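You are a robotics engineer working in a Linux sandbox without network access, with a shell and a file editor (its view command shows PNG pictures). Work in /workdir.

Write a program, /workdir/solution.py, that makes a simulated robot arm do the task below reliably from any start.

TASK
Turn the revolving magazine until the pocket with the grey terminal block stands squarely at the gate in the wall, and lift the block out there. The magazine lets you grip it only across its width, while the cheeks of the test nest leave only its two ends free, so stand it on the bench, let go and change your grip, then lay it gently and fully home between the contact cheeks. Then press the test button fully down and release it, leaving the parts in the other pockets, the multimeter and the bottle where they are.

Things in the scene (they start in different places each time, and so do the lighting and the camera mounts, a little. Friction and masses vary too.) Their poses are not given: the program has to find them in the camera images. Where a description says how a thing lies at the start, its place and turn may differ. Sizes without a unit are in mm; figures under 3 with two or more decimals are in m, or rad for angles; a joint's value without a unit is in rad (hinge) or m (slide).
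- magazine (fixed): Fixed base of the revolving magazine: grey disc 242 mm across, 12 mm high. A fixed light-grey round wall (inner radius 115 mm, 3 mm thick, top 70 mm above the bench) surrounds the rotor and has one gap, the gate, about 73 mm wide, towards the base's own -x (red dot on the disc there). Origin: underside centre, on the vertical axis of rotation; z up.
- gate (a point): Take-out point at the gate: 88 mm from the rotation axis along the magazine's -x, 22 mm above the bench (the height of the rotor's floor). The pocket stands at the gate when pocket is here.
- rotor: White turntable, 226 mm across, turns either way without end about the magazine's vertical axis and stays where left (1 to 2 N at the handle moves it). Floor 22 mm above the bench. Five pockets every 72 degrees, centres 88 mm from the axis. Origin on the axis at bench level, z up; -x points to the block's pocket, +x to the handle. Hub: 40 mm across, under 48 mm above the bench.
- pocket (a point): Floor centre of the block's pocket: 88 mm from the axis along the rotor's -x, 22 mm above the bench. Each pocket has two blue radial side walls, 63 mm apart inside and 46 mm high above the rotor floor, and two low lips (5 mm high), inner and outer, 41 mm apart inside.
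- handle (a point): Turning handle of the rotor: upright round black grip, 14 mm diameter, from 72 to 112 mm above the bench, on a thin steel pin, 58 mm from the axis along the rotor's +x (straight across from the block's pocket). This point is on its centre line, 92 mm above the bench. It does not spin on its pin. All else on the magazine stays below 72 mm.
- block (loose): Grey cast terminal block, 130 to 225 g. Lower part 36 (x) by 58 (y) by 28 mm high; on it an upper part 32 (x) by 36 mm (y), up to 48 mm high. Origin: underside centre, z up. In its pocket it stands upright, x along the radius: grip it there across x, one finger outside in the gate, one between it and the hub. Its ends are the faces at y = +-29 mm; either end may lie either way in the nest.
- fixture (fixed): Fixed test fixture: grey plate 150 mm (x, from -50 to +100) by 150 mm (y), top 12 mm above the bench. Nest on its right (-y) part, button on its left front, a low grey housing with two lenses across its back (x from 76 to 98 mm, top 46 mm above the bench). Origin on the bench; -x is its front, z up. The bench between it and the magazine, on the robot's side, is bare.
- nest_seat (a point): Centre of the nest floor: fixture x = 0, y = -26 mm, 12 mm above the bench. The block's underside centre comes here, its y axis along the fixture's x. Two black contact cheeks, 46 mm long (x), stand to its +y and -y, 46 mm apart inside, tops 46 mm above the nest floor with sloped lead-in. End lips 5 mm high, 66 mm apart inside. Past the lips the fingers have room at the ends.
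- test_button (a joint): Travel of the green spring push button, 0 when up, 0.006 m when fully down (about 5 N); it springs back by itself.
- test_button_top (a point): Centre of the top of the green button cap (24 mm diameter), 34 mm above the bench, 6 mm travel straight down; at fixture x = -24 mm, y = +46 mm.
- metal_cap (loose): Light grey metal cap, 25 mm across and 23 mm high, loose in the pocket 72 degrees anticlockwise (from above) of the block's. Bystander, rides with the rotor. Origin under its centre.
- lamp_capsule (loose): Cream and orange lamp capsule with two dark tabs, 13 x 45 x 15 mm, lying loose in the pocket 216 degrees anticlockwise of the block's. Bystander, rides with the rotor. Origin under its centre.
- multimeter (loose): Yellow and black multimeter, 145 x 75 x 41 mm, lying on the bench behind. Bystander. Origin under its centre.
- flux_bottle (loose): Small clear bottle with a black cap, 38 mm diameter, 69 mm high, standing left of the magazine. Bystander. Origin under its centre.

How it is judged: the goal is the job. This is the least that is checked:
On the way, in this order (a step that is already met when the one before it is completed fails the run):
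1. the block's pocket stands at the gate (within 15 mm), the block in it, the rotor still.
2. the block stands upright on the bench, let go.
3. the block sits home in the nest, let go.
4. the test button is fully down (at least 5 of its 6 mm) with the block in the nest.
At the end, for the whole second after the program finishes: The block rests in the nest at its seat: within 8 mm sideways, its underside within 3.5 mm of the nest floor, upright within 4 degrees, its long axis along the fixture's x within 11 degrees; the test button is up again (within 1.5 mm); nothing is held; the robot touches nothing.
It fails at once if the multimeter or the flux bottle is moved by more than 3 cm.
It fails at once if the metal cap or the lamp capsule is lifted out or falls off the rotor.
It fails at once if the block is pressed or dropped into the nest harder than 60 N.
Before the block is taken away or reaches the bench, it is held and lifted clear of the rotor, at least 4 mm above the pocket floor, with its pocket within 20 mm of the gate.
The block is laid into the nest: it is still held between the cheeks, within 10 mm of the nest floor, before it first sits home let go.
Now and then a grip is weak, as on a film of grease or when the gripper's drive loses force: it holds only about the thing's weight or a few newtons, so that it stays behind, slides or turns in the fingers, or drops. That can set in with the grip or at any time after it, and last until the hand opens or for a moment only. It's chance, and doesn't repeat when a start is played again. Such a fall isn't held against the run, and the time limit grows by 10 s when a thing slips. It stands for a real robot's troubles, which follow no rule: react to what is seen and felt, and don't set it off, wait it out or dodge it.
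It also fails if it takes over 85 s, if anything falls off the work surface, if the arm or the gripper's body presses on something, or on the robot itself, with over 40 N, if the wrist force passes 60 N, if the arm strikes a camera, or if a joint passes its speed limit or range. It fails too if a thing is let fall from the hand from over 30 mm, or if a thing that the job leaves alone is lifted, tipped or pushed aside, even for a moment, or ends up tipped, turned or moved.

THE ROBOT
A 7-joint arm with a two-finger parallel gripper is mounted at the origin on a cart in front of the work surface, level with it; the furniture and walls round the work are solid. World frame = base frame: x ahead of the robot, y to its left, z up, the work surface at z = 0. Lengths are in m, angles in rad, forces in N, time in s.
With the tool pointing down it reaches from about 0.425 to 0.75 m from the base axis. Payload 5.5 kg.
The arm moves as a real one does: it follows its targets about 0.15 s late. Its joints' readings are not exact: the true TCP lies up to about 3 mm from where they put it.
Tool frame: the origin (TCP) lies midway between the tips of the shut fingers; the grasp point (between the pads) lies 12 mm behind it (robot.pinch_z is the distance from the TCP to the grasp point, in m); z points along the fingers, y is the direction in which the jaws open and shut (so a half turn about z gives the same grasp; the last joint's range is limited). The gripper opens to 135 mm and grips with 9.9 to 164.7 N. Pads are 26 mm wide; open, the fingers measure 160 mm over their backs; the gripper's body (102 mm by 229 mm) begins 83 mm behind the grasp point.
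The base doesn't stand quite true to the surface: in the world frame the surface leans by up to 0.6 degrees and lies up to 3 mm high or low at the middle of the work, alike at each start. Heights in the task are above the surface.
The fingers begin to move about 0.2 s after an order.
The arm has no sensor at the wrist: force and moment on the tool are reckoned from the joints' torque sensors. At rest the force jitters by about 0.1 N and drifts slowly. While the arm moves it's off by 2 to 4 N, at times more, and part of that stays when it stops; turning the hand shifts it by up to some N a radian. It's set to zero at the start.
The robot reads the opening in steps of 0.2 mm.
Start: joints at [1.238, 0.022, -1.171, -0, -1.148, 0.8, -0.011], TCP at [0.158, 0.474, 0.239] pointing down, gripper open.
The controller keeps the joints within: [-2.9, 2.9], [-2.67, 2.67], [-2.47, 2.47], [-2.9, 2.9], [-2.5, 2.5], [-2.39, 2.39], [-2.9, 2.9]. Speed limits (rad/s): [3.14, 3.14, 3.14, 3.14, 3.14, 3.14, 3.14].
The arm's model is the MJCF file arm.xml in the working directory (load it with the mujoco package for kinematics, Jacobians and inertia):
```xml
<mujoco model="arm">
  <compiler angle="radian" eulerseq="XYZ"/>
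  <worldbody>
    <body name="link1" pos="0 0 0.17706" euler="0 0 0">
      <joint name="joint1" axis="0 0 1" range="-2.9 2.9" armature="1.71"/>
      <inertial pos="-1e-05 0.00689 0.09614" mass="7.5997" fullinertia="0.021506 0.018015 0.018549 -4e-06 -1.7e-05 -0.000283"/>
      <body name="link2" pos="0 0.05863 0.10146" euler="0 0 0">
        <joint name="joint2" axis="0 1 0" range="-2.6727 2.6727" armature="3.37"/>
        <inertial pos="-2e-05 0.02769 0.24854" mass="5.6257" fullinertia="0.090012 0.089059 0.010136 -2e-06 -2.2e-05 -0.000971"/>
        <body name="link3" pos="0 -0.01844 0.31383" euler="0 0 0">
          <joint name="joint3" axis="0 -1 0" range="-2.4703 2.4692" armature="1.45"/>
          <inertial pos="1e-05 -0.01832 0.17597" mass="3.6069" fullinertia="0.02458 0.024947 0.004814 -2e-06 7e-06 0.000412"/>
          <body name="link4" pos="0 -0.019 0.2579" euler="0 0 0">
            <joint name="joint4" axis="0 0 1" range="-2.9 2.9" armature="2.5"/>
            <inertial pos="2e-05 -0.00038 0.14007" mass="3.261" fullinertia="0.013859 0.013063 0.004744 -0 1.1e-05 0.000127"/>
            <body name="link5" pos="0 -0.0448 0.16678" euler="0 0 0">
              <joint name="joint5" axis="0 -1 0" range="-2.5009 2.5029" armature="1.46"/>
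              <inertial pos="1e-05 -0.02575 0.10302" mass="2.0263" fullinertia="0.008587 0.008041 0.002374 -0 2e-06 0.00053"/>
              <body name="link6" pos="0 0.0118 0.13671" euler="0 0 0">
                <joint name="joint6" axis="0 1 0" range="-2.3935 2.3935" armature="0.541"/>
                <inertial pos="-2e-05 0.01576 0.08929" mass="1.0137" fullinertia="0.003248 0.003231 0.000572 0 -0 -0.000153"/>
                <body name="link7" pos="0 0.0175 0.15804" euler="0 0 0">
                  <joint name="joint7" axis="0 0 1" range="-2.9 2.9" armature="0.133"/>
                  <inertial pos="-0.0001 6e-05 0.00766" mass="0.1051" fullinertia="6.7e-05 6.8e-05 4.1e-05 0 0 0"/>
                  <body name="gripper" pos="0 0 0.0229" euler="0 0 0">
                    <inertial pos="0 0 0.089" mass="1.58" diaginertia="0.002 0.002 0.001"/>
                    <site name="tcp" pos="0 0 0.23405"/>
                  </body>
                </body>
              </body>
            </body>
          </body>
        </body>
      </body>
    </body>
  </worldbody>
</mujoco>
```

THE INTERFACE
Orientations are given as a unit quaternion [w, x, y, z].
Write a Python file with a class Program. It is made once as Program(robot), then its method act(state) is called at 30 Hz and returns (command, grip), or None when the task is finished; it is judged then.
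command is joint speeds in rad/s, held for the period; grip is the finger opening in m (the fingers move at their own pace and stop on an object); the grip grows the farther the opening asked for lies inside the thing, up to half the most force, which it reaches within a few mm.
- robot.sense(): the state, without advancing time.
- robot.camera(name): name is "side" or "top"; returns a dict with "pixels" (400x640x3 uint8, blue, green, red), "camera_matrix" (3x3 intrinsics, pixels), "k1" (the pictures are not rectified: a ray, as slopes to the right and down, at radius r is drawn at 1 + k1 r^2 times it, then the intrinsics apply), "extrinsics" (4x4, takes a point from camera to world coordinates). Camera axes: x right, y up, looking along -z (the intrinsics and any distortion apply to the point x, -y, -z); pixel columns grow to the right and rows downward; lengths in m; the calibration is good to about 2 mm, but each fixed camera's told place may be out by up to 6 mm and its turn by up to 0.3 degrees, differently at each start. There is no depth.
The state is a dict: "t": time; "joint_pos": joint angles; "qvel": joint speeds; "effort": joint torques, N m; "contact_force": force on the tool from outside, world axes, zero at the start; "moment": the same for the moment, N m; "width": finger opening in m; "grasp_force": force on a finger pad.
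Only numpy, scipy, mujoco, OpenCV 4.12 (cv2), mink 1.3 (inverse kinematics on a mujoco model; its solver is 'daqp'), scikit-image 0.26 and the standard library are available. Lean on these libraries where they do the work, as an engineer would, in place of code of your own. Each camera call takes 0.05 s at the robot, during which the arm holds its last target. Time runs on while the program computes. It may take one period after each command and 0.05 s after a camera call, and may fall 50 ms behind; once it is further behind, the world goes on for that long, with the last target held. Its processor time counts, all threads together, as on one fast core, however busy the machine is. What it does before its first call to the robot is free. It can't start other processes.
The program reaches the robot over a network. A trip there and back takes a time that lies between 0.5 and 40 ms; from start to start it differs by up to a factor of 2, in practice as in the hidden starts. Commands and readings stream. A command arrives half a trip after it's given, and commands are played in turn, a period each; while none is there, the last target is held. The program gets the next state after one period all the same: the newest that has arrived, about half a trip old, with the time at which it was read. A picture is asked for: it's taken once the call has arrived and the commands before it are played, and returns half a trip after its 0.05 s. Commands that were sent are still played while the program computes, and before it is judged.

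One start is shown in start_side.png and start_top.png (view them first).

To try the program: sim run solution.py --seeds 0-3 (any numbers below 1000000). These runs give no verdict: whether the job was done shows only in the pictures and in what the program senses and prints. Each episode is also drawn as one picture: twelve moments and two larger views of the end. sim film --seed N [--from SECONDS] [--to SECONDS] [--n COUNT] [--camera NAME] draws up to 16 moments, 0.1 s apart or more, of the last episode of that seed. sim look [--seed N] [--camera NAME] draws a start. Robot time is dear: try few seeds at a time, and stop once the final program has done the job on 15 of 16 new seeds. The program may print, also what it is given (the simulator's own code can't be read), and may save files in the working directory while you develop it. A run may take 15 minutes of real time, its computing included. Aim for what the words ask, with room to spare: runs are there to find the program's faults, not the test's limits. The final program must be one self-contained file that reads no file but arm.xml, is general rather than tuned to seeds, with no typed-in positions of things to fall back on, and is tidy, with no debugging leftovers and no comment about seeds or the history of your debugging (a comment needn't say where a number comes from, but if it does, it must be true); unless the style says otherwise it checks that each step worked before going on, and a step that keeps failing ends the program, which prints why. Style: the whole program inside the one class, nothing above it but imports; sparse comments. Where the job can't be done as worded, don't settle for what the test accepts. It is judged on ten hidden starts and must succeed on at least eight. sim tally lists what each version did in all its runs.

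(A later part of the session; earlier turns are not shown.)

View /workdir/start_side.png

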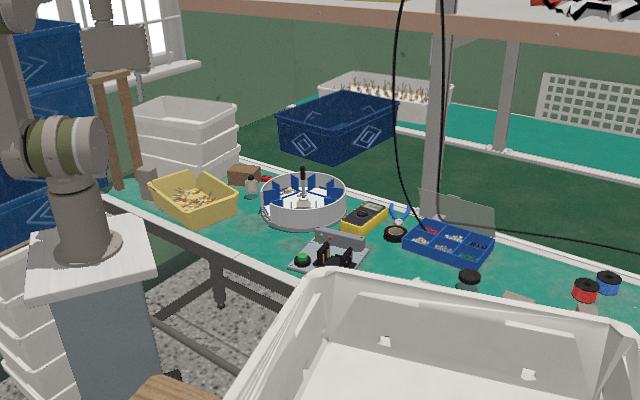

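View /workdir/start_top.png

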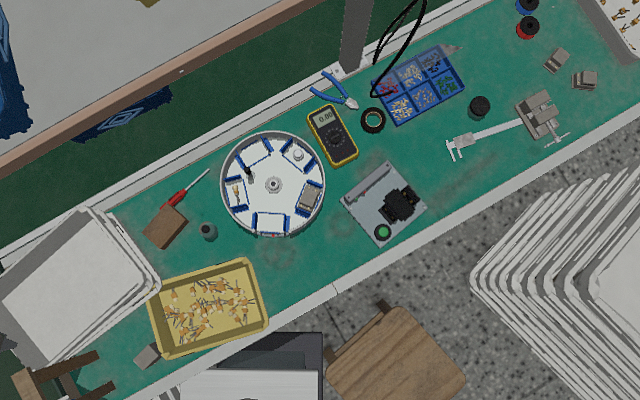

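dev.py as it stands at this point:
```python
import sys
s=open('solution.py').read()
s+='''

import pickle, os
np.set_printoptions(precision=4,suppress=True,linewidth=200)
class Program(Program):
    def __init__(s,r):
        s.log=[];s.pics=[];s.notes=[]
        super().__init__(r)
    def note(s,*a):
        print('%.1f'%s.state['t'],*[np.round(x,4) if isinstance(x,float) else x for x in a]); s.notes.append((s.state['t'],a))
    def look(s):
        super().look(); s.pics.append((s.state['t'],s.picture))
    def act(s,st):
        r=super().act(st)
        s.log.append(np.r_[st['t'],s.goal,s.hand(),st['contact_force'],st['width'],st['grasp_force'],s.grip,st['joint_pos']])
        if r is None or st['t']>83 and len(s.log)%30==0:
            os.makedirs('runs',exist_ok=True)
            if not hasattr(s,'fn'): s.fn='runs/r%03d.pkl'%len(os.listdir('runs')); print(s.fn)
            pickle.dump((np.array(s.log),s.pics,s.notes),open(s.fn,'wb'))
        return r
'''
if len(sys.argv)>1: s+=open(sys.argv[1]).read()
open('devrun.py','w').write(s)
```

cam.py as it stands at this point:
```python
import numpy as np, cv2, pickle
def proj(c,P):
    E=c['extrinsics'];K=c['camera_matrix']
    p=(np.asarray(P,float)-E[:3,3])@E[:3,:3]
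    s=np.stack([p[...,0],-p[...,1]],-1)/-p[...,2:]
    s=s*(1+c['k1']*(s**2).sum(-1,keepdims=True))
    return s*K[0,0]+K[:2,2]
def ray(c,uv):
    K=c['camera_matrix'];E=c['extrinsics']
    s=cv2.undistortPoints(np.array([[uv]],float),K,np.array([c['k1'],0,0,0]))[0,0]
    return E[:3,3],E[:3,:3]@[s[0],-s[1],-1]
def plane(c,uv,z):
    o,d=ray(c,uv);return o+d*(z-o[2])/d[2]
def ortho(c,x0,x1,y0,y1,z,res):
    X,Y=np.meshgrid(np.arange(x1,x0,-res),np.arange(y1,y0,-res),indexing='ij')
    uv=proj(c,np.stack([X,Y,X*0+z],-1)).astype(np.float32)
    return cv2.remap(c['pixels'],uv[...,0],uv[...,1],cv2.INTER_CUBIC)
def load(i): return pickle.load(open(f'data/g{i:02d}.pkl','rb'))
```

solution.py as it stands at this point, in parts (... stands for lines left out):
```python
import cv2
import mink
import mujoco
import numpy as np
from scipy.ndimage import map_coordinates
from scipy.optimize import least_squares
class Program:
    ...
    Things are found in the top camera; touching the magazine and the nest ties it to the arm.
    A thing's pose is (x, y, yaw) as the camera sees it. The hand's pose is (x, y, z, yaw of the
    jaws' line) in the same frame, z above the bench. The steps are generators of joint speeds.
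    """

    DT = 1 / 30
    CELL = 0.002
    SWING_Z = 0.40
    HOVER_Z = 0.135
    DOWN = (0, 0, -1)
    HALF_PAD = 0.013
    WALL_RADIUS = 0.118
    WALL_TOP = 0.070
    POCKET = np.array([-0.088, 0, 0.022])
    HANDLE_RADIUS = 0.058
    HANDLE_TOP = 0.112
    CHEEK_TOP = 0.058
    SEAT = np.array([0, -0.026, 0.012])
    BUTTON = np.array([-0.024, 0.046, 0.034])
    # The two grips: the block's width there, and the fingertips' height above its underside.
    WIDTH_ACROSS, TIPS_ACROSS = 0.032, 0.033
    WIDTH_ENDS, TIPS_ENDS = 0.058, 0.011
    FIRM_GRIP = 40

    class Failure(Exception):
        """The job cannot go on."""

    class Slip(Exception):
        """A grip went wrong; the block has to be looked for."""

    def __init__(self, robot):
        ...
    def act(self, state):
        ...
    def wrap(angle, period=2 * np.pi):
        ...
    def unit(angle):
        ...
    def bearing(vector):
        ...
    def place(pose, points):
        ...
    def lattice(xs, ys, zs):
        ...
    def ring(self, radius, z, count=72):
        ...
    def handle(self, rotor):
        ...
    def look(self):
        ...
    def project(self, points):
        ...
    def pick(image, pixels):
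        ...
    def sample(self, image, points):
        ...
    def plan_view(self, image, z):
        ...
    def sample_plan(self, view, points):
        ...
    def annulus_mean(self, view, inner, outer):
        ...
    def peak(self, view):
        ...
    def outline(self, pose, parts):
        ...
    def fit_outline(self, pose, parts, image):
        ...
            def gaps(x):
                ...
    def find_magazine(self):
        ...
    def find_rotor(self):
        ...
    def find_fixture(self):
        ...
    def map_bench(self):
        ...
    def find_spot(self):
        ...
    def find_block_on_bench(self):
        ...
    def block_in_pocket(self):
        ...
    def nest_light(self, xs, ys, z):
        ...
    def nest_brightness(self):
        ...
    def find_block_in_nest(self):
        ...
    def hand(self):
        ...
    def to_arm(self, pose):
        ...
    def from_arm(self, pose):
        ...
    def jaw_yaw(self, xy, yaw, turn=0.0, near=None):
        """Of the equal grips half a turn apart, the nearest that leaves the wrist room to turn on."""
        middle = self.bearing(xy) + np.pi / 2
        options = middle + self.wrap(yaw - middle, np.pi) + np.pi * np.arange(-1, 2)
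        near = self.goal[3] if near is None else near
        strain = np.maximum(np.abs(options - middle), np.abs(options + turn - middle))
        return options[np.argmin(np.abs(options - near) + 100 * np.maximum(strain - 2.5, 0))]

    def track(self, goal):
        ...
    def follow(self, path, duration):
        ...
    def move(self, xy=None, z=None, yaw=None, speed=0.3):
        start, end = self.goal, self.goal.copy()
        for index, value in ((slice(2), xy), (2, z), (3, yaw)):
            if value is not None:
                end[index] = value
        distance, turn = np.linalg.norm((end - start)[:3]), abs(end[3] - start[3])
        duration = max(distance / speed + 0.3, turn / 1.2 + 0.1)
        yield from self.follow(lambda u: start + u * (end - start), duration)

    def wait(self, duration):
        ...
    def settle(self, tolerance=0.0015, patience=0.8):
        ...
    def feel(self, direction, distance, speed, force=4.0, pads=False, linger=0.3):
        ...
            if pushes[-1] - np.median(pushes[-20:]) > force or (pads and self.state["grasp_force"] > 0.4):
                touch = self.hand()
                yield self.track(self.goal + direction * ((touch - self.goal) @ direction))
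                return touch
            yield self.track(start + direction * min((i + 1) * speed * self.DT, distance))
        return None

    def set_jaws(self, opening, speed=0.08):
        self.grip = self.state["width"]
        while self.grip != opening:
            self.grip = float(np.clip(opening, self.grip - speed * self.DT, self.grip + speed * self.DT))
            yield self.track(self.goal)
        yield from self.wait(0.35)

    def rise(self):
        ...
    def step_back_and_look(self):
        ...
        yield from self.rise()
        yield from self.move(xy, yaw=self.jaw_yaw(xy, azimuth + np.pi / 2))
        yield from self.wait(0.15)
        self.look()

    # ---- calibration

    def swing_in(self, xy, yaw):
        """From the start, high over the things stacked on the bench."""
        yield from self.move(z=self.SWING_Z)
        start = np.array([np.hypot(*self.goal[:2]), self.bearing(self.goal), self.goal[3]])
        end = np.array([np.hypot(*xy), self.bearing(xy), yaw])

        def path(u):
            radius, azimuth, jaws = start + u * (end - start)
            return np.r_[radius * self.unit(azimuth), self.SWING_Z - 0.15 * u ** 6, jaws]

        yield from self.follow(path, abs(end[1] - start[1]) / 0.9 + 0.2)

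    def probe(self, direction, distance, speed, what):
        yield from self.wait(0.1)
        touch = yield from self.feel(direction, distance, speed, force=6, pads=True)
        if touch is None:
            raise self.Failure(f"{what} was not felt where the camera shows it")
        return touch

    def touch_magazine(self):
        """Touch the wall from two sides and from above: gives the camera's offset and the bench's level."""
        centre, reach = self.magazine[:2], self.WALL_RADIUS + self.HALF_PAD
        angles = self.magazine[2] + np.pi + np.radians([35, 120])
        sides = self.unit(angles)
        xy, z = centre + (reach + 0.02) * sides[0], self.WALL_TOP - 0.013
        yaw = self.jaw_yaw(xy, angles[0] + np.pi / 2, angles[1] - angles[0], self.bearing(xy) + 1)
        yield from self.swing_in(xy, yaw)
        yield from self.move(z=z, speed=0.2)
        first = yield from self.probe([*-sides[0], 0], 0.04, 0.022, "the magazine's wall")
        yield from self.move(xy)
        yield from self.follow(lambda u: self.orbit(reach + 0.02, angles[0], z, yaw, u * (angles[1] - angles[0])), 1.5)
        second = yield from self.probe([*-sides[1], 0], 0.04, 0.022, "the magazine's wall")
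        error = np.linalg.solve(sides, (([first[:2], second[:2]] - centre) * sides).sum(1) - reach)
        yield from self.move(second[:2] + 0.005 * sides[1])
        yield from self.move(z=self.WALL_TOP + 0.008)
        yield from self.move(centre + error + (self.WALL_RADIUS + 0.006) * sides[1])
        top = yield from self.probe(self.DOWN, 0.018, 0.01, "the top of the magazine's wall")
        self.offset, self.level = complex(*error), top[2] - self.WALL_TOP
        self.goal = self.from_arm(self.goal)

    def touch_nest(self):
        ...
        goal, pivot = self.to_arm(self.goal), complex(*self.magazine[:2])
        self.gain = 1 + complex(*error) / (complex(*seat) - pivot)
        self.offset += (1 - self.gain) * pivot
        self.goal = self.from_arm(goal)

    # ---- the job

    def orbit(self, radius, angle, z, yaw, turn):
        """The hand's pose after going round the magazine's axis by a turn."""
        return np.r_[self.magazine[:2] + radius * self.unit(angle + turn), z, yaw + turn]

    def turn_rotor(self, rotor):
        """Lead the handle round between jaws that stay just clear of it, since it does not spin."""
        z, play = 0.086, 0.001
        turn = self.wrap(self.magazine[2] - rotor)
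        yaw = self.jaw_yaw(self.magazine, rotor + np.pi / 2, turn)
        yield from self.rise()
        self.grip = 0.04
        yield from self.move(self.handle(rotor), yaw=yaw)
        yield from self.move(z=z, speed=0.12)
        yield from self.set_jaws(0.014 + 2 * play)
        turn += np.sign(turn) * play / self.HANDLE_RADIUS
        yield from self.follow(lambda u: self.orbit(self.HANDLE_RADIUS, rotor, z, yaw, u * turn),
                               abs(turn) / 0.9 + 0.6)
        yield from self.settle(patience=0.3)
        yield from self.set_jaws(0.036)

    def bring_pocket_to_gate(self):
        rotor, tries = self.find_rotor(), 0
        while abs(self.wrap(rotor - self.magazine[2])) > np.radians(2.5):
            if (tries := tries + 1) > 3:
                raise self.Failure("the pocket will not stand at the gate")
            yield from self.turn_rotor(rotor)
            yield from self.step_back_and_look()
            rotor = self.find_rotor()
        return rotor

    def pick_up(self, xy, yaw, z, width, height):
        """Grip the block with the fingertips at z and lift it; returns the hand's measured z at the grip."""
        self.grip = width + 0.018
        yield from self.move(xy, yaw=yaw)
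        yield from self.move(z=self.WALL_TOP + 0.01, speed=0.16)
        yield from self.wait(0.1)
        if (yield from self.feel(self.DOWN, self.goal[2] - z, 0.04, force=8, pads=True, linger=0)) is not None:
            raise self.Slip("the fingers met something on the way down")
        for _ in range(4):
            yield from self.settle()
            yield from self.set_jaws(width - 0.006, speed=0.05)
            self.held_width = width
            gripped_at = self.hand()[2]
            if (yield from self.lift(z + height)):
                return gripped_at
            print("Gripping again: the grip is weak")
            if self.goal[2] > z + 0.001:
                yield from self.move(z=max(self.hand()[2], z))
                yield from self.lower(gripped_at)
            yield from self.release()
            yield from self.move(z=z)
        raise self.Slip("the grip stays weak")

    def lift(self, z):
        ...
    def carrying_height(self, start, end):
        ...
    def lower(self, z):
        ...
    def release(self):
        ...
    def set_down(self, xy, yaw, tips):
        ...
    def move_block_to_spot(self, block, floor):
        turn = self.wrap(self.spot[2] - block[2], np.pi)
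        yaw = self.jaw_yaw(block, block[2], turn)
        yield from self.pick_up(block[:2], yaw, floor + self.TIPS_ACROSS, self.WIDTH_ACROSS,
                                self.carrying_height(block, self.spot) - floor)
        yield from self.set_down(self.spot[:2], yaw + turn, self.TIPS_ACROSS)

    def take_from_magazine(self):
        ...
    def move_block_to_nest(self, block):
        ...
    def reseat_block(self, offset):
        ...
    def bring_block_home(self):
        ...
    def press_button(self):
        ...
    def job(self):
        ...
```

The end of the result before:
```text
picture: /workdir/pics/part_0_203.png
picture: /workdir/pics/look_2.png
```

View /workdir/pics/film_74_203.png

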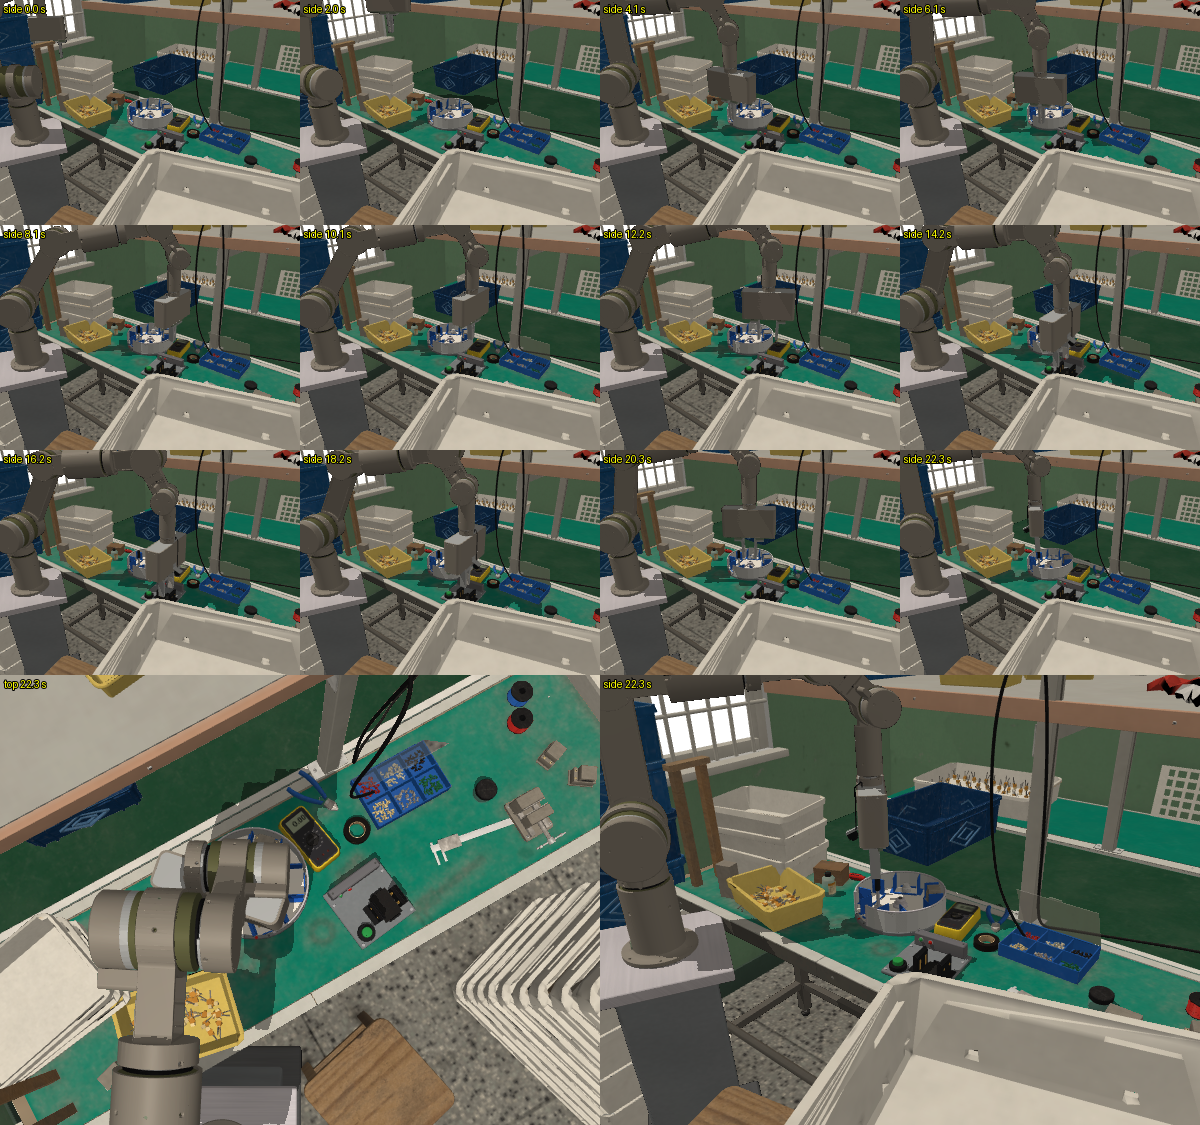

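```bash
cd /workdir; cat > inj.py <<'E'

class Program(Program):
    def act(s,st):
        r=super().act(st)
        if st['t']>19 and len(s.log)%3==0: print('%.2f'%st['t'],s.goal,s.hand()-s.goal,s.target.q.round(2),'%.3f %.1f'%(st['width'],st['grasp_force']),st['contact_force'].round(0))
        if len(s.log)==5: pickle.dump(s.pics,open('p203.pkl','wb')); print(s.magazine,s.find_rotor(),s.fixture)
        if 18.95<st['t']<19: print(s.gain,s.offset,s.level)
        return r
E
python dev.py inj.py; sim run devrun.py --seeds 203
```

View /workdir/pics/part_0_203.png

```text
seed 203: stopped at 22.30 s: the force at the wrist passed 60 N (22.3 s, 0.17 s of it while the program computed)
  peaks (forces smoothed over 0.04 s; joint_speed as a share of its limit): {'wrist_N': 65.76, 'joint_speed': 0.62}
  printed:
    [ 0.589 -0.056  0.041] 2.872092676298953 [ 0.5301 -0.326   0.6372]
    (0.9976972431091475+0.003495389321145291j) (0.002892056348530907-0.011649259573697108j) -0.003721126367415506
    19.08 [ 0.5409 -0.3276  0.135   0.8368] [-0.0001 -0.0129  0.0038 -0.1187] [-0.56  0.47 -0.87 -0.   -1.15  0.65  0.17] 0.040 0.0 [-1.  3. -2.]
    19.18 [ 0.5407 -0.32    0.135   0.9325] [-0.001  -0.0153  0.0038 -0.1544] [-0.55  0.46 -0.89 -0.   -1.15  0.65  0.08] 0.040 0.0 [-1.  2. -1.]
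    19.28 [ 0.5404 -0.3108  0.135   1.0487] [-0.002  -0.0175  0.0039 -0.1909] [-0.54  0.44 -0.91 -0.   -1.15  0.64 -0.02] 0.040 0.0 [-2.  3. -2.]
    19.38 [ 0.5401 -0.2999  0.135   1.1849] [-0.0017 -0.0205  0.0039 -0.2271] [-0.53  0.42 -0.93 -0.   -1.15  0.64 -0.14] 0.040 0.0 [-0.  4. -1.]
    19.48 [ 0.5398 -0.2876  0.135   1.3397] [-0.0014 -0.0233  0.0039 -0.2617] [-0.51  0.4  -0.96 -0.   -1.15  0.63 -0.28] 0.040 0.0 [ 0.  3. -2.]
    19.58 [ 0.5394 -0.2739  0.135   1.5114] [-0.0011 -0.026   0.004  -0.2939] [-0.49  0.38 -0.99 -0.   -1.15  0.63 -0.43] 0.040 0.0 [ 0.  3. -2.]
    19.68 [ 0.539  -0.2591  0.135   1.698 ] [-0.0008 -0.0283  0.004  -0.3228] [-0.47  0.35 -1.02 -0.   -1.15  0.62 -0.6 ] 0.040 0.0 [-4.  3. -1.]
    19.78 [ 0.5386 -0.2432  0.135   1.8969] [-0.0005 -0.0303  0.004  -0.3475] [-0.45  0.33 -1.05 -0.   -1.15  0.62 -0.78] 0.040 0.0 [-1.  3. -1.]
    19.88 [ 0.5381 -0.2267  0.135   2.1053] [-0.0003 -0.0319  0.0041 -0.3676] [-0.42  0.31 -1.07 -0.   -1.15  0.61 -0.96] 0.040 0.0 [-3.  3. -2.]
    19.98 [ 0.5377 -0.2096  0.135   2.3202] [-0.0001 -0.0331  0.0041 -0.3824] [-0.39  0.28 -1.1  -0.   -1.15  0.61 -1.15] 0.040 0.0 [-3.  1. -2.]
    20.08 [ 0.5372 -0.1922  0.135   2.5383] [ 0.     -0.0338  0.0041 -0.3918] [-0.37  0.26 -1.13 -0.   -1.15  0.6  -1.34] 0.040 0.0 [-3.  1. -0.]
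    20.18 [ 0.5367 -0.1748  0.135   2.7564] [ 0.0001 -0.034   0.0041 -0.3954] [-0.34  0.24 -1.15 -0.   -1.15  0.6  -1.53] 0.040 0.0 [-3.  1. -1.]
    20.28 [ 0.5363 -0.1577  0.135   2.9712] [ 0.0002 -0.0338  0.0041 -0.3932] [-0.31  0.22 -1.17 -0.   -1.15  0.6  -1.71] 0.040 0.0 [-4.  1. -2.]
    20.38 [ 0.5358 -0.1411  0.135   3.1796] [ 0.0002 -0.0331  0.0041 -0.3852] [-0.28  0.2  -1.19 -0.   -1.15  0.6  -1.9 ] 0.040 0.0 [-3.  0. -1.]
    20.48 [ 0.5354 -0.1253  0.135   3.3785] [ 0.0001 -0.032   0.0041 -0.3716] [-0.26  0.19 -1.21 -0.   -1.15  0.59 -2.07] 0.040 0.0 [-1. -0. -1.]
    20.58 [ 0.535  -0.1105  0.135   3.5651] [ 0.     -0.0304  0.0041 -0.3528] [-0.23  0.18 -1.22 -0.   -1.15  0.59 -2.23] 0.040 0.0 [-1. -1. -3.]
    20.68 [ 0.5346 -0.0968  0.135   3.7369] [-0.0001 -0.0285  0.0041 -0.3291] [-0.21  0.17 -1.23 -0.   -1.15  0.59 -2.38] 0.040 0.0 [-1. -1. -1.]
    20.78 [ 0.5343 -0.0845  0.135   3.8917] [-0.0002 -0.0263  0.0041 -0.3011] [-0.18  0.16 -1.24 -0.   -1.15  0.59 -2.51] 0.040 0.0 [-1. -1. -2.]
    20.88 [ 0.534  -0.0736  0.135   4.0278] [-0.0004 -0.0238  0.0041 -0.2696] [-0.16  0.15 -1.25 -0.   -1.15  0.59 -2.63] 0.040 0.0 [-2. -1. -1.]
    20.98 [ 0.5337 -0.0644  0.135   4.144 ] [-0.0005 -0.021   0.004  -0.2355] [-0.15  0.15 -1.26 -0.   -1.15  0.59 -2.72] 0.040 0.0 [ 0.  2. -1.]
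    21.08 [ 0.5335 -0.0567  0.135   4.2398] [-0.0007 -0.0182  0.004  -0.1996] [-0.13  0.14 -1.26 -0.   -1.15  0.59 -2.81] 0.040 0.0 [ 2. -2. -0.]
    21.18 [ 0.5334 -0.0508  0.135   4.3151] [-0.0009 -0.0153  0.004  -0.1631] [-0.12  0.14 -1.26 -0.   -1.15  0.59 -2.87] 0.040 0.0 [ 1. -2. -1.]
    21.28 [ 0.5332 -0.0463  0.135   4.3707] [-0.001  -0.0119  0.004  -0.1277] [-0.08  0.11 -1.32 -0.02 -1.05  0.67 -2.87] 0.040 0.0 [ 1. -3. -2.]
    21.38 [ 0.5331 -0.0433  0.135   4.4084] [-0.0001 -0.004   0.0029 -0.1029] [-0.06  0.06 -1.4  -0.03 -0.89  0.8  -2.87] 0.040 0.0 [ 1. -2. -1.]
    21.48 [ 0.5331 -0.0416  0.135   4.4305] [ 0.0017  0.0038  0.0029 -0.0846] [-0.04  0.04 -1.43 -0.03 -0.83  0.84 -2.87] 0.040 0.0 [ 1.  1. -1.]
    21.58 [ 0.5331 -0.0408  0.135   4.4405] [ 0.0033  0.0104  0.0034 -0.0691] [-0.03  0.03 -1.44 -0.04 -0.81  0.86 -2.87] 0.040 0.0 [ 1. -1. -1.]
    21.68 [ 0.5331 -0.0406  0.135   4.4428] [ 0.0027  0.0149  0.0032 -0.0569] [-0.03  0.03 -1.44 -0.04 -0.8   0.86 -2.87] 0.040 0.0 [ 1. -2. -1.]
    21.78 [ 0.5331 -0.0406  0.1346  4.4429] [ 0.0022  0.0172  0.0032 -0.05  ] [-0.03  0.03 -1.44 -0.04 -0.8   0.86 -2.87] 0.040 0.0 [ 1. -2. -0.]
    21.88 [ 0.5331 -0.0406  0.1305  4.4429] [ 0.0018  0.0181  0.0061 -0.0465] [-0.03  0.03 -1.45 -0.04 -0.81  0.85 -2.87] 0.040 0.0 [ 2. -2. -0.]
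    21.98 [ 0.5331 -0.0406  0.121   4.4429] [ 0.0004  0.0188  0.0132 -0.0445] [-0.03  0.04 -1.46 -0.04 -0.82  0.83 -2.87] 0.040 0.0 [ 2. -2.  0.]
    22.08 [ 0.5331 -0.0406  0.1083  4.4429] [-0.0001  0.0191  0.0217 -0.0432] [-0.03  0.05 -1.47 -0.04 -0.83  0.79 -2.87] 0.040 0.0 [ 1. -1.  0.]
    22.18 [ 0.5331 -0.0406  0.0963  4.4429] [ 0.0028  0.019   0.0255 -0.042 ] [-0.03  0.06 -1.48 -0.04 -0.84  0.76 -2.87] 0.040 0.0 [ 3. -1.  1.]
    22.28 [ 0.5331 -0.0406  0.0885  4.4429] [ 0.0024  0.0188  0.023  -0.0414] [-0.03  0.06 -1.49 -0.04 -0.85  0.73 -2.87] 0.040 47.5 [-19.   6.  95.]
seed 203 drawn, picture: /workdir/pics/film_75_203.png
1 run
```

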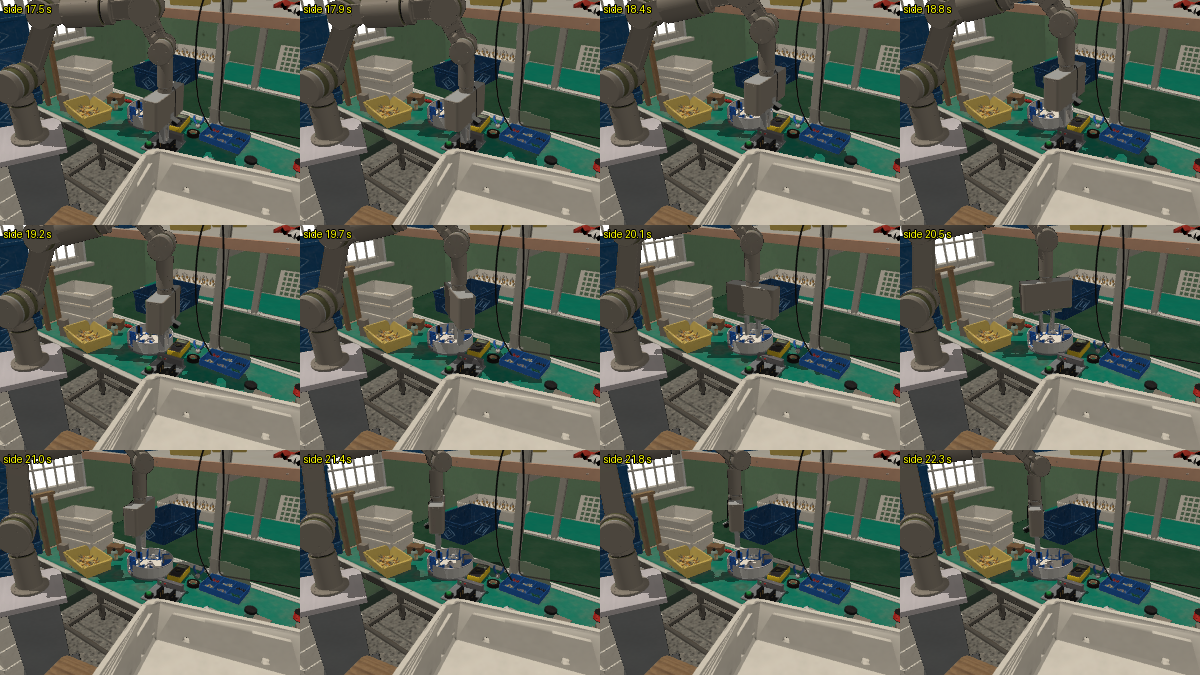

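```bash
cd /workdir; python - <<'E'
s=open('solution.py').read()
a=s.index("    def orbit(");b=s.index("    def bring_pocket_to_gate")
s=s[:a]+'''    def orbit(self, radius, z, angles, yaws, duration):
        """Go round the magazine's axis between two angles, the jaws turning between two yaws."""
        def path(u):
            angle, yaw = (np.interp(u, [0, 1], ends) for ends in (angles, yaws))
            return np.r_[self.magazine[:2] + radius * self.unit(angle), z, yaw]

        yield from self.follow(path, duration)

    def turn_rotor(self, rotor):
        """Lead the handle round between jaws that stay just clear of it, since it does not spin."""
        z, play = 0.086, 0.001
        turn = self.wrap(self.magazine[2] - rotor)
        turn += np.sign(turn) * play / self.HANDLE_RADIUS
        angles = rotor + np.array([0, turn])
        yaws = self.jaw_yaw(self.magazine, rotor + np.pi / 2, turn) + np.array([0, turn])
        # Near half a turn the wrist's range runs out; the round handle lets the jaws stand askew.
        middles = np.array([self.bearing(self.handle(angle)) for angle in angles]) + np.pi / 2
        yaws = np.clip(yaws, middles - self.WRIST_ROOM, middles + self.WRIST_ROOM)
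        yield from self.rise()
        self.grip = 0.04
        yield from self.move(self.handle(rotor), yaw=yaws[0])
        yield from self.move(z=self.HANDLE_TOP + 0.008)
        if (yield from self.reach_down(z)):
            yield from self.set_jaws(0.014 + 2 * play)
            yield from self.orbit(self.HANDLE_RADIUS, z, angles, yaws, abs(turn) / 0.9 + 0.6)
            yield from self.settle(patience=0.3)
            yield from self.set_jaws(0.036)

'''+s[b:]
s=s.replace("yield from self.follow(lambda u: self.orbit(reach + 0.02, angles[0], z, yaw, u * (angles[1] - angles[0])), 1.5)","yield from self.orbit(reach + 0.02, z, angles, yaw + angles - angles[0], 1.5)")
s=s.replace('''        yield from self.wait(0.1)
        if (yield from self.feel(self.DOWN, self.goal[2] - z, 0.04, force=8, pads=True, linger=0)) is not None:
''','''        if not (yield from self.reach_down(z)):
''')
s=s.replace('''    def set_jaws(''','''    def reach_down(self, z):
        """Bring the open fingers down round something; returns whether the way was free."""
        yield from self.wait(0.1)
        return (yield from self.feel(self.DOWN, self.goal[2] - z, 0.04, force=8, pads=True, linger=0)) is None

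    def set_jaws(''')
s=s.replace("np.maximum(strain - 2.5, 0)","np.maximum(strain - self.WRIST_ROOM, 0)").replace("    FIRM_GRIP = 40\n","    FIRM_GRIP = 40\n    WRIST_ROOM = 2.6\n")
s=s.replace("yaw = self.jaw_yaw(block, block[2], turn)","yaw = self.jaw_yaw(block, block[2], turn - self.bearing(self.spot) + self.bearing(block))")
s=s.replace("yaw = self.jaw_yaw(xy, angles[0] + np.pi / 2, angles[1] - angles[0], self.bearing(xy) + 1)","yaw = self.jaw_yaw(xy, angles[0] + np.pi / 2, angles[1] - angles[0], near=self.bearing(xy) + 1)")
# orbit is used by calibration too
o=s[s.index("    def orbit("):s.index("    def turn_rotor")]
s=s.replace(o,'').replace("    def wait(",o+"    def wait(")
open('solution.py','w').write(s)
E
cat > kin.py <<'E'
# offline: ideal arm, checks IK tracking and joint 7 for the handle turn and carries over all rotor angles
from cam import load; import solution,numpy as np
class R:
    def sense(s): return s.d['state']
    def camera(s,n): return s.d[n][0]
r=R();worst=0;w7=0
for i in (0,1,4,8,13,18,21,25):
    r.d=load(i);p=solution.Program(r);p.look();p.magazine,p.fixture=p.find_magazine(),p.find_fixture();p.seat=p.place(p.fixture,p.SEAT);p.map_bench();p.spot=p.find_spot()
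    st=dict(r.d['state']);p.state=st;st['contact_force']=np.zeros(3)
    def run(g):
        global worst,w7
        for v in g:
            st['joint_pos']=p.target.q.copy();st['width']=p.held_width or p.grip;st['grasp_force']=80 if p.held_width else 0
            worst=max(worst,np.linalg.norm((p.hand()-p.goal)[:3]));w7=max(w7,abs(p.target.q[6]))
    p.nest_yaw=p.jaw_yaw(p.seat,p.fixture[2],near=p.bearing(p.seat)+np.pi/2)
    run(p.swing_in(p.seat[:2],p.nest_yaw));run(p.move(z=.135));worst=w7=0
    for a in np.radians([-179,-170,-160,-145,-120,-60,60,120,145,160,170,179]):
        run(p.move(p.seat[:2],yaw=p.nest_yaw));run(p.turn_rotor(p.magazine[2]+a));run(p.step_back_and_look())
    run(p.move_block_to_spot(np.r_[p.place(p.magazine,p.POCKET)[:2],p.magazine[2]],.022));run(p.step_back_and_look())
    for a in np.radians(range(0,180,20)):
        run(p.move_block_to_nest(p.spot+[0,0,a]));run(p.step_back_and_look())
    print(i,'worst IK error mm %.2f, |q7| %.2f'%(worst*1e3,w7))
E
python kin.py; python -m pyflakes solution.py; sim run solution.py --seeds 203; sim run solution.py --seeds 25
```

```text
seed 203: ran (60.38 s, 0.11 s of it while the program computed)
  peaks (forces smoothed over 0.04 s; joint_speed as a share of its limit): {'wrist_N': 17.91, 'joint_speed': 0.74}
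  printed:
    Done: block -0.8 mm along the nest from its seat, button pressed 6.2 mm
seed 203 drawn, picture: /workdir/pics/film_76_203.png
1 run
seed 25: ran (62.4 s, 0.23 s of it while the program computed)
  peaks (forces smoothed over 0.04 s; joint_speed as a share of its limit): {'wrist_N': 19.32, 'joint_speed': 0.76}
  printed:
    Done: block +0.1 mm along the nest from its seat, button pressed 6.2 mm
seed 25 drawn, picture: /workdir/pics/film_77_25.png
1 run
Traceback (most recent call last):
  File "/workdir/kin.py", line 19, in <module>
    run(p.move_block_to_spot(np.r_[p.place(p.magazine,p.POCKET)[:2],p.magazine[2]],.022));run(p.step_back_and_look())
    ~~~^^^^^^^^^^^^^^^^^^^^^^^^^^^^^^^^^^^^^^^^^^^^^^^^^^^^^^^^^^^^^^^^^^^^^^^^^^^^^^^^^^
  File "/workdir/kin.py", line 12, in run
    for v in g:
             ^
  File "/workdir/solution.py", line 584, in move_block_to_spot
    yield from self.pick_up(block[:2], yaw, floor + self.TIPS_ACROSS, self.WIDTH_ACROSS,
  File "/workdir/solution.py", line 535, in pick_up
    if (yield from self.lift(z + height)):
        ^^^^^^^^^^^^^^^^^^^^^^^^^^^^^^^^
  File "/workdir/solution.py", line 547, in lift
    for speeds in self.move(z=z, speed=0.13):
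                  ~~~~~~~~~^^^^^^^^^^^^^^^^^
  File "/workdir/solution.py", line 370, in move
    yield from self.follow(lambda u: start + u * (end - start), duration)
  File "/workdir/solution.py", line 361, in follow
    yield self.track(path(u ** 3 * (10 - 15 * u + 6 * u * u)))
          ~~~~~~~~~~^^^^^^^^^^^^^^^^^^^^^^^^^^^^^^^^^^^^^^^^^^
  File "/workdir/solution.py", line 348, in track
    raise self.Slip("the block is not between the fingers")
solution.Program.Slip: the block is not between the fingers
```

```bash
cd /workdir; sed -i "s/st\['width'\]=p.held_width or p.grip/st['width']=p.held_width or (p.grip+.006 if round(p.grip,4) in (.026,.052) else p.grip)/; s/80 if p.held_width else 0/80 if p.held_width else 0/" kin.py; python kin.py 2>&1 | grep -v Gripping && sim run solution.py --seeds 300-315 | grep -v -e printed -e drawn; sim tally | tail -2
```

```text
0 worst IK error mm 15.13, |q7| 2.61
1 worst IK error mm 3.84, |q7| 2.61
4 worst IK error mm 9.38, |q7| 2.61
8 worst IK error mm 7.30, |q7| 2.59
13 worst IK error mm 13.42, |q7| 2.59
18 worst IK error mm 18.94, |q7| 2.58
21 worst IK error mm 6.24, |q7| 2.61
25 worst IK error mm 7.47, |q7| 2.61
seed 300: ran (62.43 s, 0.23 s of it while the program computed)
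  peaks (forces smoothed over 0.04 s; joint_speed as a share of its limit): {'wrist_N': 18.15, 'joint_speed': 0.75}
    Gripping again: the grip is weak
    Done: block -1.1 mm along the nest from its seat, button pressed 6.1 mm
seed 301: ran (58.3 s, 0.19 s of it while the program computed)
  peaks (forces smoothed over 0.04 s; joint_speed as a share of its limit): {'wrist_N': 35.17, 'joint_speed': 0.74}
    Done: block +0.0 mm along the nest from its seat, button pressed 6.0 mm
seed 302: ran (58.96 s, 0.28 s of it while the program computed)
  peaks (forces smoothed over 0.04 s; joint_speed as a share of its limit): {'wrist_N': 23.32, 'joint_speed': 0.69}
    Done: block -0.4 mm along the nest from its seat, button pressed 6.2 mm
seed 303: ran (56.81 s, 0.27 s of it while the program computed)
  peaks (forces smoothed over 0.04 s; joint_speed as a share of its limit): {'wrist_N': 18.01, 'joint_speed': 0.74}
    Done: block +0.1 mm along the nest from its seat, button pressed 6.1 mm
seed 304: ran (56.52 s, 0.11 s of it while the program computed)
  peaks (forces smoothed over 0.04 s; joint_speed as a share of its limit): {'wrist_N': 15.25, 'joint_speed': 0.66}
    Done: block +1.1 mm along the nest from its seat, button pressed 6.2 mm
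seed 305: ran (58.0 s, 0.12 s of it while the program computed)
  peaks (forces smoothed over 0.04 s; joint_speed as a share of its limit): {'wrist_N': 17.34, 'joint_speed': 0.76}
    Done: block -0.2 mm along the nest from its seat, button pressed 6.2 mm
seed 306: ran (56.33 s, 0.15 s of it while the program computed)
  peaks (forces smoothed over 0.04 s; joint_speed as a share of its limit): {'wrist_N': 18.86, 'joint_speed': 0.7}
    Done: block +0.6 mm along the nest from its seat, button pressed 6.1 mm
seed 307: stopped at 2.17 s: the arm or the gripper's body pressed on something with over 40 N (gripper body/arm wrist3 on shelf_gantry_c1) (2.17 s, 0.16 s of it while the program computed)
  peaks (forces smoothed over 0.04 s; joint_speed as a share of its limit): {'wrist_N': 43.03, 'joint_speed': 0.56}
seed 308: ran (58.38 s, 0.14 s of it while the program computed)
  peaks (forces smoothed over 0.04 s; joint_speed as a share of its limit): {'wrist_N': 17.6, 'joint_speed': 0.72}
    Gripping again: the grip is weak
    Done: block -0.2 mm along the nest from its seat, button pressed 6.2 mm
seed 309: stopped at 2.14 s: the arm or the gripper's body pressed on something with over 40 N (gripper body/arm wrist3 on shelf_gantry_c1) (2.14 s, 0.17 s of it while the program computed)
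  peaks (forces smoothed over 0.04 s; joint_speed as a share of its limit): {'wrist_N': 38.92, 'joint_speed': 0.61}
seed 310: ran (58.23 s, 0.19 s of it while the program computed)
  peaks (forces smoothed over 0.04 s; joint_speed as a share of its limit): {'wrist_N': 17.73, 'joint_speed': 0.76}
    Done: block -1.1 mm along the nest from its seat, button pressed 6.0 mm
seed 311: ran (57.72 s, 0.14 s of it while the program computed)
  peaks (forces smoothed over 0.04 s; joint_speed as a share of its limit): {'wrist_N': 17.89, 'joint_speed': 0.68}
    Done: block +0.0 mm along the nest from its seat, button pressed 6.1 mm
seed 312: ran (60.86 s, 0.15 s of it while the program computed)
  peaks (forces smoothed over 0.04 s; joint_speed as a share of its limit): {'wrist_N': 16.11, 'joint_speed': 0.76}
    Done: block -1.5 mm along the nest from its seat, button pressed 6.1 mm
seed 313: ran (56.73 s, 0.16 s of it while the program computed)
  peaks (forces smoothed over 0.04 s; joint_speed as a share of its limit): {'wrist_N': 17.39, 'joint_speed': 0.74}
    Done: block -1.5 mm along the nest from its seat, button pressed 6.2 mm
seed 314: ran (58.34 s, 0.13 s of it while the program computed)
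  peaks (forces smoothed over 0.04 s; joint_speed as a share of its limit): {'wrist_N': 17.46, 'joint_speed': 0.73}
    Done: block +0.5 mm along the nest from its seat, button pressed 6.0 mm
seed 315: ran (57.13 s, 0.18 s of it while the program computed)
  peaks (forces smoothed over 0.04 s; joint_speed as a share of its limit): {'wrist_N': 21.76, 'joint_speed': 0.66}
    Done: block -1.6 mm along the nest from its seat, button pressed 6.1 mm
16 run
version 13, devrun.py: 1 runs, on seeds 203; peak wrist force 66 N, highest fall 0 mm, largest shift of a thing to be left alone 0 mm
version 14, solution.py as it stands: 18 runs, on seeds 25,203,300-315; peak wrist force 43 N, highest fall 0 mm, largest shift of a thing to be left alone 0 mm
```

```bash
cd /workdir; cp solution.py old.py; python - <<'E'
s=open('solution.py').read()
a=s.index("    def swing_in(");b=s.index("    def probe(")
s=s[:a]+'''    def swing_in(self, xy, yaw):
        """From the start: high over the things stacked on the bench, drawn in from the shelf behind it."""
        yield from self.move(z=self.SWING_Z)
        radius, azimuth, jaws = np.hypot(*self.goal[:2]), self.bearing(self.goal), self.goal[3]
        sweep = self.bearing(xy) - azimuth

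        def path(u):
            reach = self.SWING_RADIUS + (radius - self.SWING_RADIUS) * (1 - u) ** 6
            return np.r_[reach * self.unit(azimuth + u * sweep), self.SWING_Z - 0.15 * u ** 6, jaws + u * (yaw - jaws)]

        yield from self.follow(path, abs(sweep) / 0.9 + 0.2)
        yield from self.move(xy, self.HOVER_Z)

'''+s[b:]
s=s.replace("    SWING_Z = 0.40\n","    SWING_Z, SWING_RADIUS = 0.40, 0.40\n")
s=s.replace('''        distance, turn = np.linalg.norm((end - start)[:3]), abs(end[3] - start[3])
        duration = max(distance / speed + 0.3, turn / 1.2 + 0.1)
''','''        distance = np.linalg.norm((end - start)[:3])
        wrist_turn = abs(end[3] - start[3] - self.bearing(end) + self.bearing(start))
        duration = max(distance / speed + 0.3, wrist_turn / 1.15 + 0.1)
''')
open('solution.py','w').write(s)
E
cat > kin2.py <<'E'
from cam import load; import solution,old,numpy as np,traceback
class R:
    def sense(s): return s.d['state']
    def camera(s,n): return s.d[n][0]
r=R();n=np.array([.868,.496])
B=np.array([[x,y,z] for x in(-.051,.051) for y in(-.115,.115) for z in(-.095,-.234)]+[[-.1,0,-.1]])
for mod in (old,solution):
  out=[]
  for i in range(30):
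    r.d=load(i);p=mod.Program(r);st=dict(r.d['state']);st['contact_force']=np.zeros(3);m=e=j2=0
    for k in range(135):
        p.act(st);st['joint_pos']=p.target.q.copy()
        T=p.target.get_transform_frame_to_world('tcp','site').as_matrix();W=B@T[:3,:3].T+T[:3,3]
        if (W[:,2]>.43).any(): m=max(m,(W[W[:,2]>.43,:2]@n).max())
        e=max(e,np.linalg.norm((p.hand()-p.goal)[:3]));j2=min(j2,p.target.q[1])
    out.append((m,e,j2))
  o=np.array(out);print(mod.__name__,'reach toward shelf',o[:,0].min().round(3),o[:,0].max().round(3),'ik',o[:,1].max().round(4),'j2',o[:,2].min().round(2))
E
python kin2.py; sed -i 's/            worst=max/            if np.linalg.norm((p.hand()-p.goal)[:3])>max(worst,.003): print(g.__name__,p.goal.round(3),v.round(1),p.target.q.round(2))\n            worst=max/' kin.py; python kin.py | tail -40
```

```text
old reach toward shelf 0.566 0.646 ik 0.0009 j2 -0.21
solution reach toward shelf 0.497 0.527 ik 0.0007 j2 -0.27
0 worst IK error mm 2.87, |q7| 2.61
1 worst IK error mm 2.00, |q7| 2.61
step_back_and_look [ 0.347 -0.133  0.135  1.027] [ 0.1 -0.   0.3 -0.  -2.4 -2.1 -1.4] [-0.38 -0.27 -1.61 -0.   -1.45  0.36  0.16]
4 worst IK error mm 3.32, |q7| 2.61
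step_back_and_look [ 0.341 -0.152  0.135  1.034] [ 0.2 -0.   0.3 -0.  -2.4 -2.1 -0.9] [-0.43 -0.27 -1.61 -0.   -1.43  0.37  0.1 ]
8 worst IK error mm 3.34, |q7| 2.59
13 worst IK error mm 2.45, |q7| 2.59
18 worst IK error mm 2.69, |q7| 2.58
21 worst IK error mm 2.88, |q7| 2.61
25 worst IK error mm 2.51, |q7| 2.61
```

```bash
cd /workdir; python -m pyflakes solution.py; awk 'length>120' solution.py; for s in 307 309 301; do sim run solution.py --seeds $s | grep -v -e printed -e drawn -e '^1 run'; done
```

```text
seed 307: ran (56.66 s, 0.18 s of it while the program computed)
  peaks (forces smoothed over 0.04 s; joint_speed as a share of its limit): {'wrist_N': 13.32, 'joint_speed': 0.68}
    Done: block +0.2 mm along the nest from its seat, button pressed 6.1 mm
seed 309: ran (60.74 s, 0.17 s of it while the program computed)
  peaks (forces smoothed over 0.04 s; joint_speed as a share of its limit): {'wrist_N': 14.78, 'joint_speed': 0.71}
    Done: block -0.1 mm along the nest from its seat, button pressed 6.0 mm
seed 301: ran (58.87 s, 0.16 s of it while the program computed)
  peaks (forces smoothed over 0.04 s; joint_speed as a share of its limit): {'wrist_N': 18.34, 'joint_speed': 0.67}
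    Done: block +0.0 mm along the nest from its seat, button pressed 6.1 mm
```

```bash
cd /workdir; sim run solution.py --seeds 400-415 | grep -v -e printed; sim tally | tail -1
```

```text
seed 400: ran (62.42 s, 0.17 s of it while the program computed)
  peaks (forces smoothed over 0.04 s; joint_speed as a share of its limit): {'wrist_N': 18.05, 'joint_speed': 0.67}
    Gripping again: the grip is weak
    Done: block -1.0 mm along the nest from its seat, button pressed 6.1 mm
seed 401: ran (56.73 s, 0.1 s of it while the program computed)
  peaks (forces smoothed over 0.04 s; joint_speed as a share of its limit): {'wrist_N': 15.24, 'joint_speed': 0.66}
    Done: block -0.8 mm along the nest from its seat, button pressed 6.1 mm
seed 402: ran (58.53 s, 0.18 s of it while the program computed)
  peaks (forces smoothed over 0.04 s; joint_speed as a share of its limit): {'wrist_N': 18.53, 'joint_speed': 0.65}
    Done: block +0.4 mm along the nest from its seat, button pressed 6.1 mm
seed 403: ran (57.61 s, 0.17 s of it while the program computed)
  peaks (forces smoothed over 0.04 s; joint_speed as a share of its limit): {'wrist_N': 18.38, 'joint_speed': 0.68}
    Done: block -0.1 mm along the nest from its seat, button pressed 6.0 mm
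seed 404: ran (60.08 s, 0.11 s of it while the program computed)
  peaks (forces smoothed over 0.04 s; joint_speed as a share of its limit): {'wrist_N': 15.42, 'joint_speed': 0.66}
    Gripping again: the grip is weak
    Done: block -0.6 mm along the nest from its seat, button pressed 6.2 mm
seed 405: ran (60.15 s, 0.14 s of it while the program computed)
  peaks (forces smoothed over 0.04 s; joint_speed as a share of its limit): {'wrist_N': 16.02, 'joint_speed': 0.68}
    Done: block +0.5 mm along the nest from its seat, button pressed 6.1 mm
seed 406: ran (56.53 s, 0.15 s of it while the program computed)
  peaks (forces smoothed over 0.04 s; joint_speed as a share of its limit): {'wrist_N': 17.05, 'joint_speed': 0.68}
    Done: block +1.1 mm along the nest from its seat, button pressed 6.2 mm
seed 407: ran (55.98 s, 0.13 s of it while the program computed)
  peaks (forces smoothed over 0.04 s; joint_speed as a share of its limit): {'wrist_N': 17.24, 'joint_speed': 0.69}
    Done: block +0.2 mm along the nest from its seat, button pressed 6.0 mm
seed 408: ran (58.17 s, 0.09 s of it while the program computed)
  peaks (forces smoothed over 0.04 s; joint_speed as a share of its limit): {'wrist_N': 13.82, 'joint_speed': 0.67}
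    Done: block -0.8 mm along the nest from its seat, button pressed 6.0 mm
seed 409: ran (56.26 s, 0.15 s of it while the program computed)
  peaks (forces smoothed over 0.04 s; joint_speed as a share of its limit): {'wrist_N': 16.56, 'joint_speed': 0.65}
    Done: block -0.6 mm along the nest from its seat, button pressed 6.0 mm
seed 410: ran (59.71 s, 0.13 s of it while the program computed)
  peaks (forces smoothed over 0.04 s; joint_speed as a share of its limit): {'wrist_N': 18.24, 'joint_speed': 0.66}
    Done: block -1.1 mm along the nest from its seat, button pressed 6.1 mm
seed 411: ran (55.95 s, 0.11 s of it while the program computed)
  peaks (forces smoothed over 0.04 s; joint_speed as a share of its limit): {'wrist_N': 17.68, 'joint_speed': 0.66}
    Done: block -0.9 mm along the nest from its seat, button pressed 6.1 mm
seed 412: ran (57.51 s, 0.13 s of it while the program computed)
  peaks (forces smoothed over 0.04 s; joint_speed as a share of its limit): {'wrist_N': 18.02, 'joint_speed': 0.66}
    Done: block -1.4 mm along the nest from its seat, button pressed 6.2 mm
seed 413: ran (60.83 s, 0.12 s of it while the program computed)
  peaks (forces smoothed over 0.04 s; joint_speed as a share of its limit): {'wrist_N': 16.65, 'joint_speed': 0.69}
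    Gripping again: the grip is weak
    Done: block -1.5 mm along the nest from its seat, button pressed 6.2 mm
seed 414: ran (60.63 s, 0.18 s of it while the program computed)
  peaks (forces smoothed over 0.04 s; joint_speed as a share of its limit): {'wrist_N': 18.03, 'joint_speed': 0.68}
    Done: block -0.9 mm along the nest from its seat, button pressed 6.1 mm
seed 415: ran (57.93 s, 0.09 s of it while the program computed)
  peaks (forces smoothed over 0.04 s; joint_speed as a share of its limit): {'wrist_N': 17.81, 'joint_speed': 0.67}
    Done: block -0.8 mm along the nest from its seat, button pressed 6.0 mm
seed 400 drawn, picture: /workdir/pics/film_112_400.png
seed 401 drawn, picture: /workdir/pics/film_112_401.png
seed 402 drawn, picture: /workdir/pics/film_112_402.png
seed 403 drawn, picture: /workdir/pics/film_112_403.png
seed 404 drawn, picture: /workdir/pics/film_112_404.png
seed 405 drawn, picture: /workdir/pics/film_112_405.png
seed 406 drawn, picture: /workdir/pics/film_112_406.png
seed 407 drawn, picture: /workdir/pics/film_112_407.png
seed 408 drawn, picture: /workdir/pics/film_112_408.png
seed 409 drawn, picture: /workdir/pics/film_112_409.png
seed 410 drawn, picture: /workdir/pics/film_112_410.png
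seed 411 drawn, picture: /workdir/pics/film_112_411.png
seed 412 drawn, picture: /workdir/pics/film_112_412.png
seed 413 drawn, picture: /workdir/pics/film_112_413.png
seed 414 drawn, picture: /workdir/pics/film_112_414.png
seed 415 drawn, picture: /workdir/pics/film_112_415.png
16 run
version 15, solution.py as it stands: 19 runs, on seeds 301,307,309,400-415; peak wrist force 18 N, highest fall 0 mm, largest shift of a thing to be left alone 0 mm
```

```bash
cd /workdir; sim film --seed 413 --from 50 --to 60.8 --n 4 --camera top; mkdir -p dev; mv grab.py mont.py cam.py t1.py t1.pkl vis.py tv.py ts.py dev.py devrun.py pl.py off.py inj.py inject.py kin.py kin2.py old.py solution_notes.py p203.pkl data runs dev/; ls; ls -t pics | head -1
```

```text
picture: /workdir/pics/part_1_413.png
arm.xml
dev
pics
solution.py
start_side.png
start_top.png
part_1_413.png
```

View /workdir/pics/part_1_413.png

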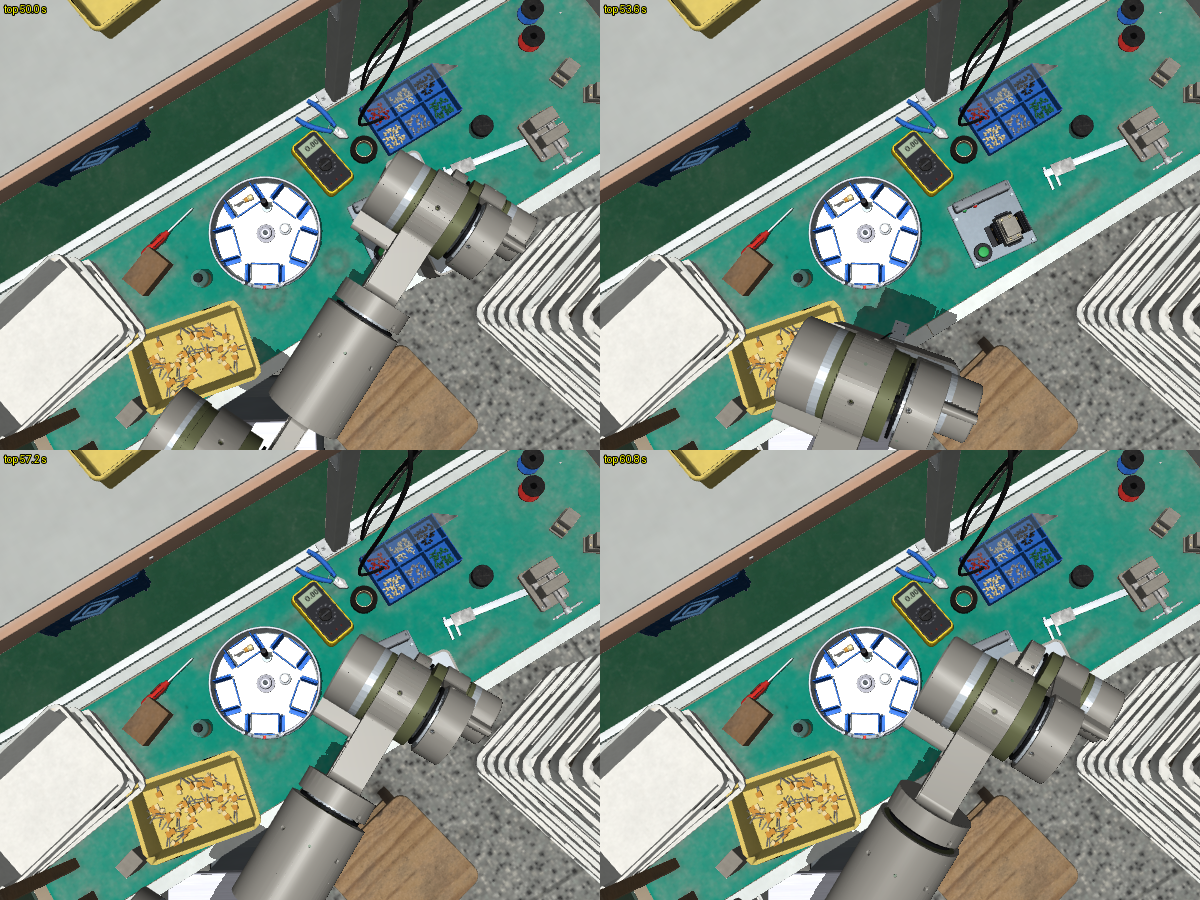

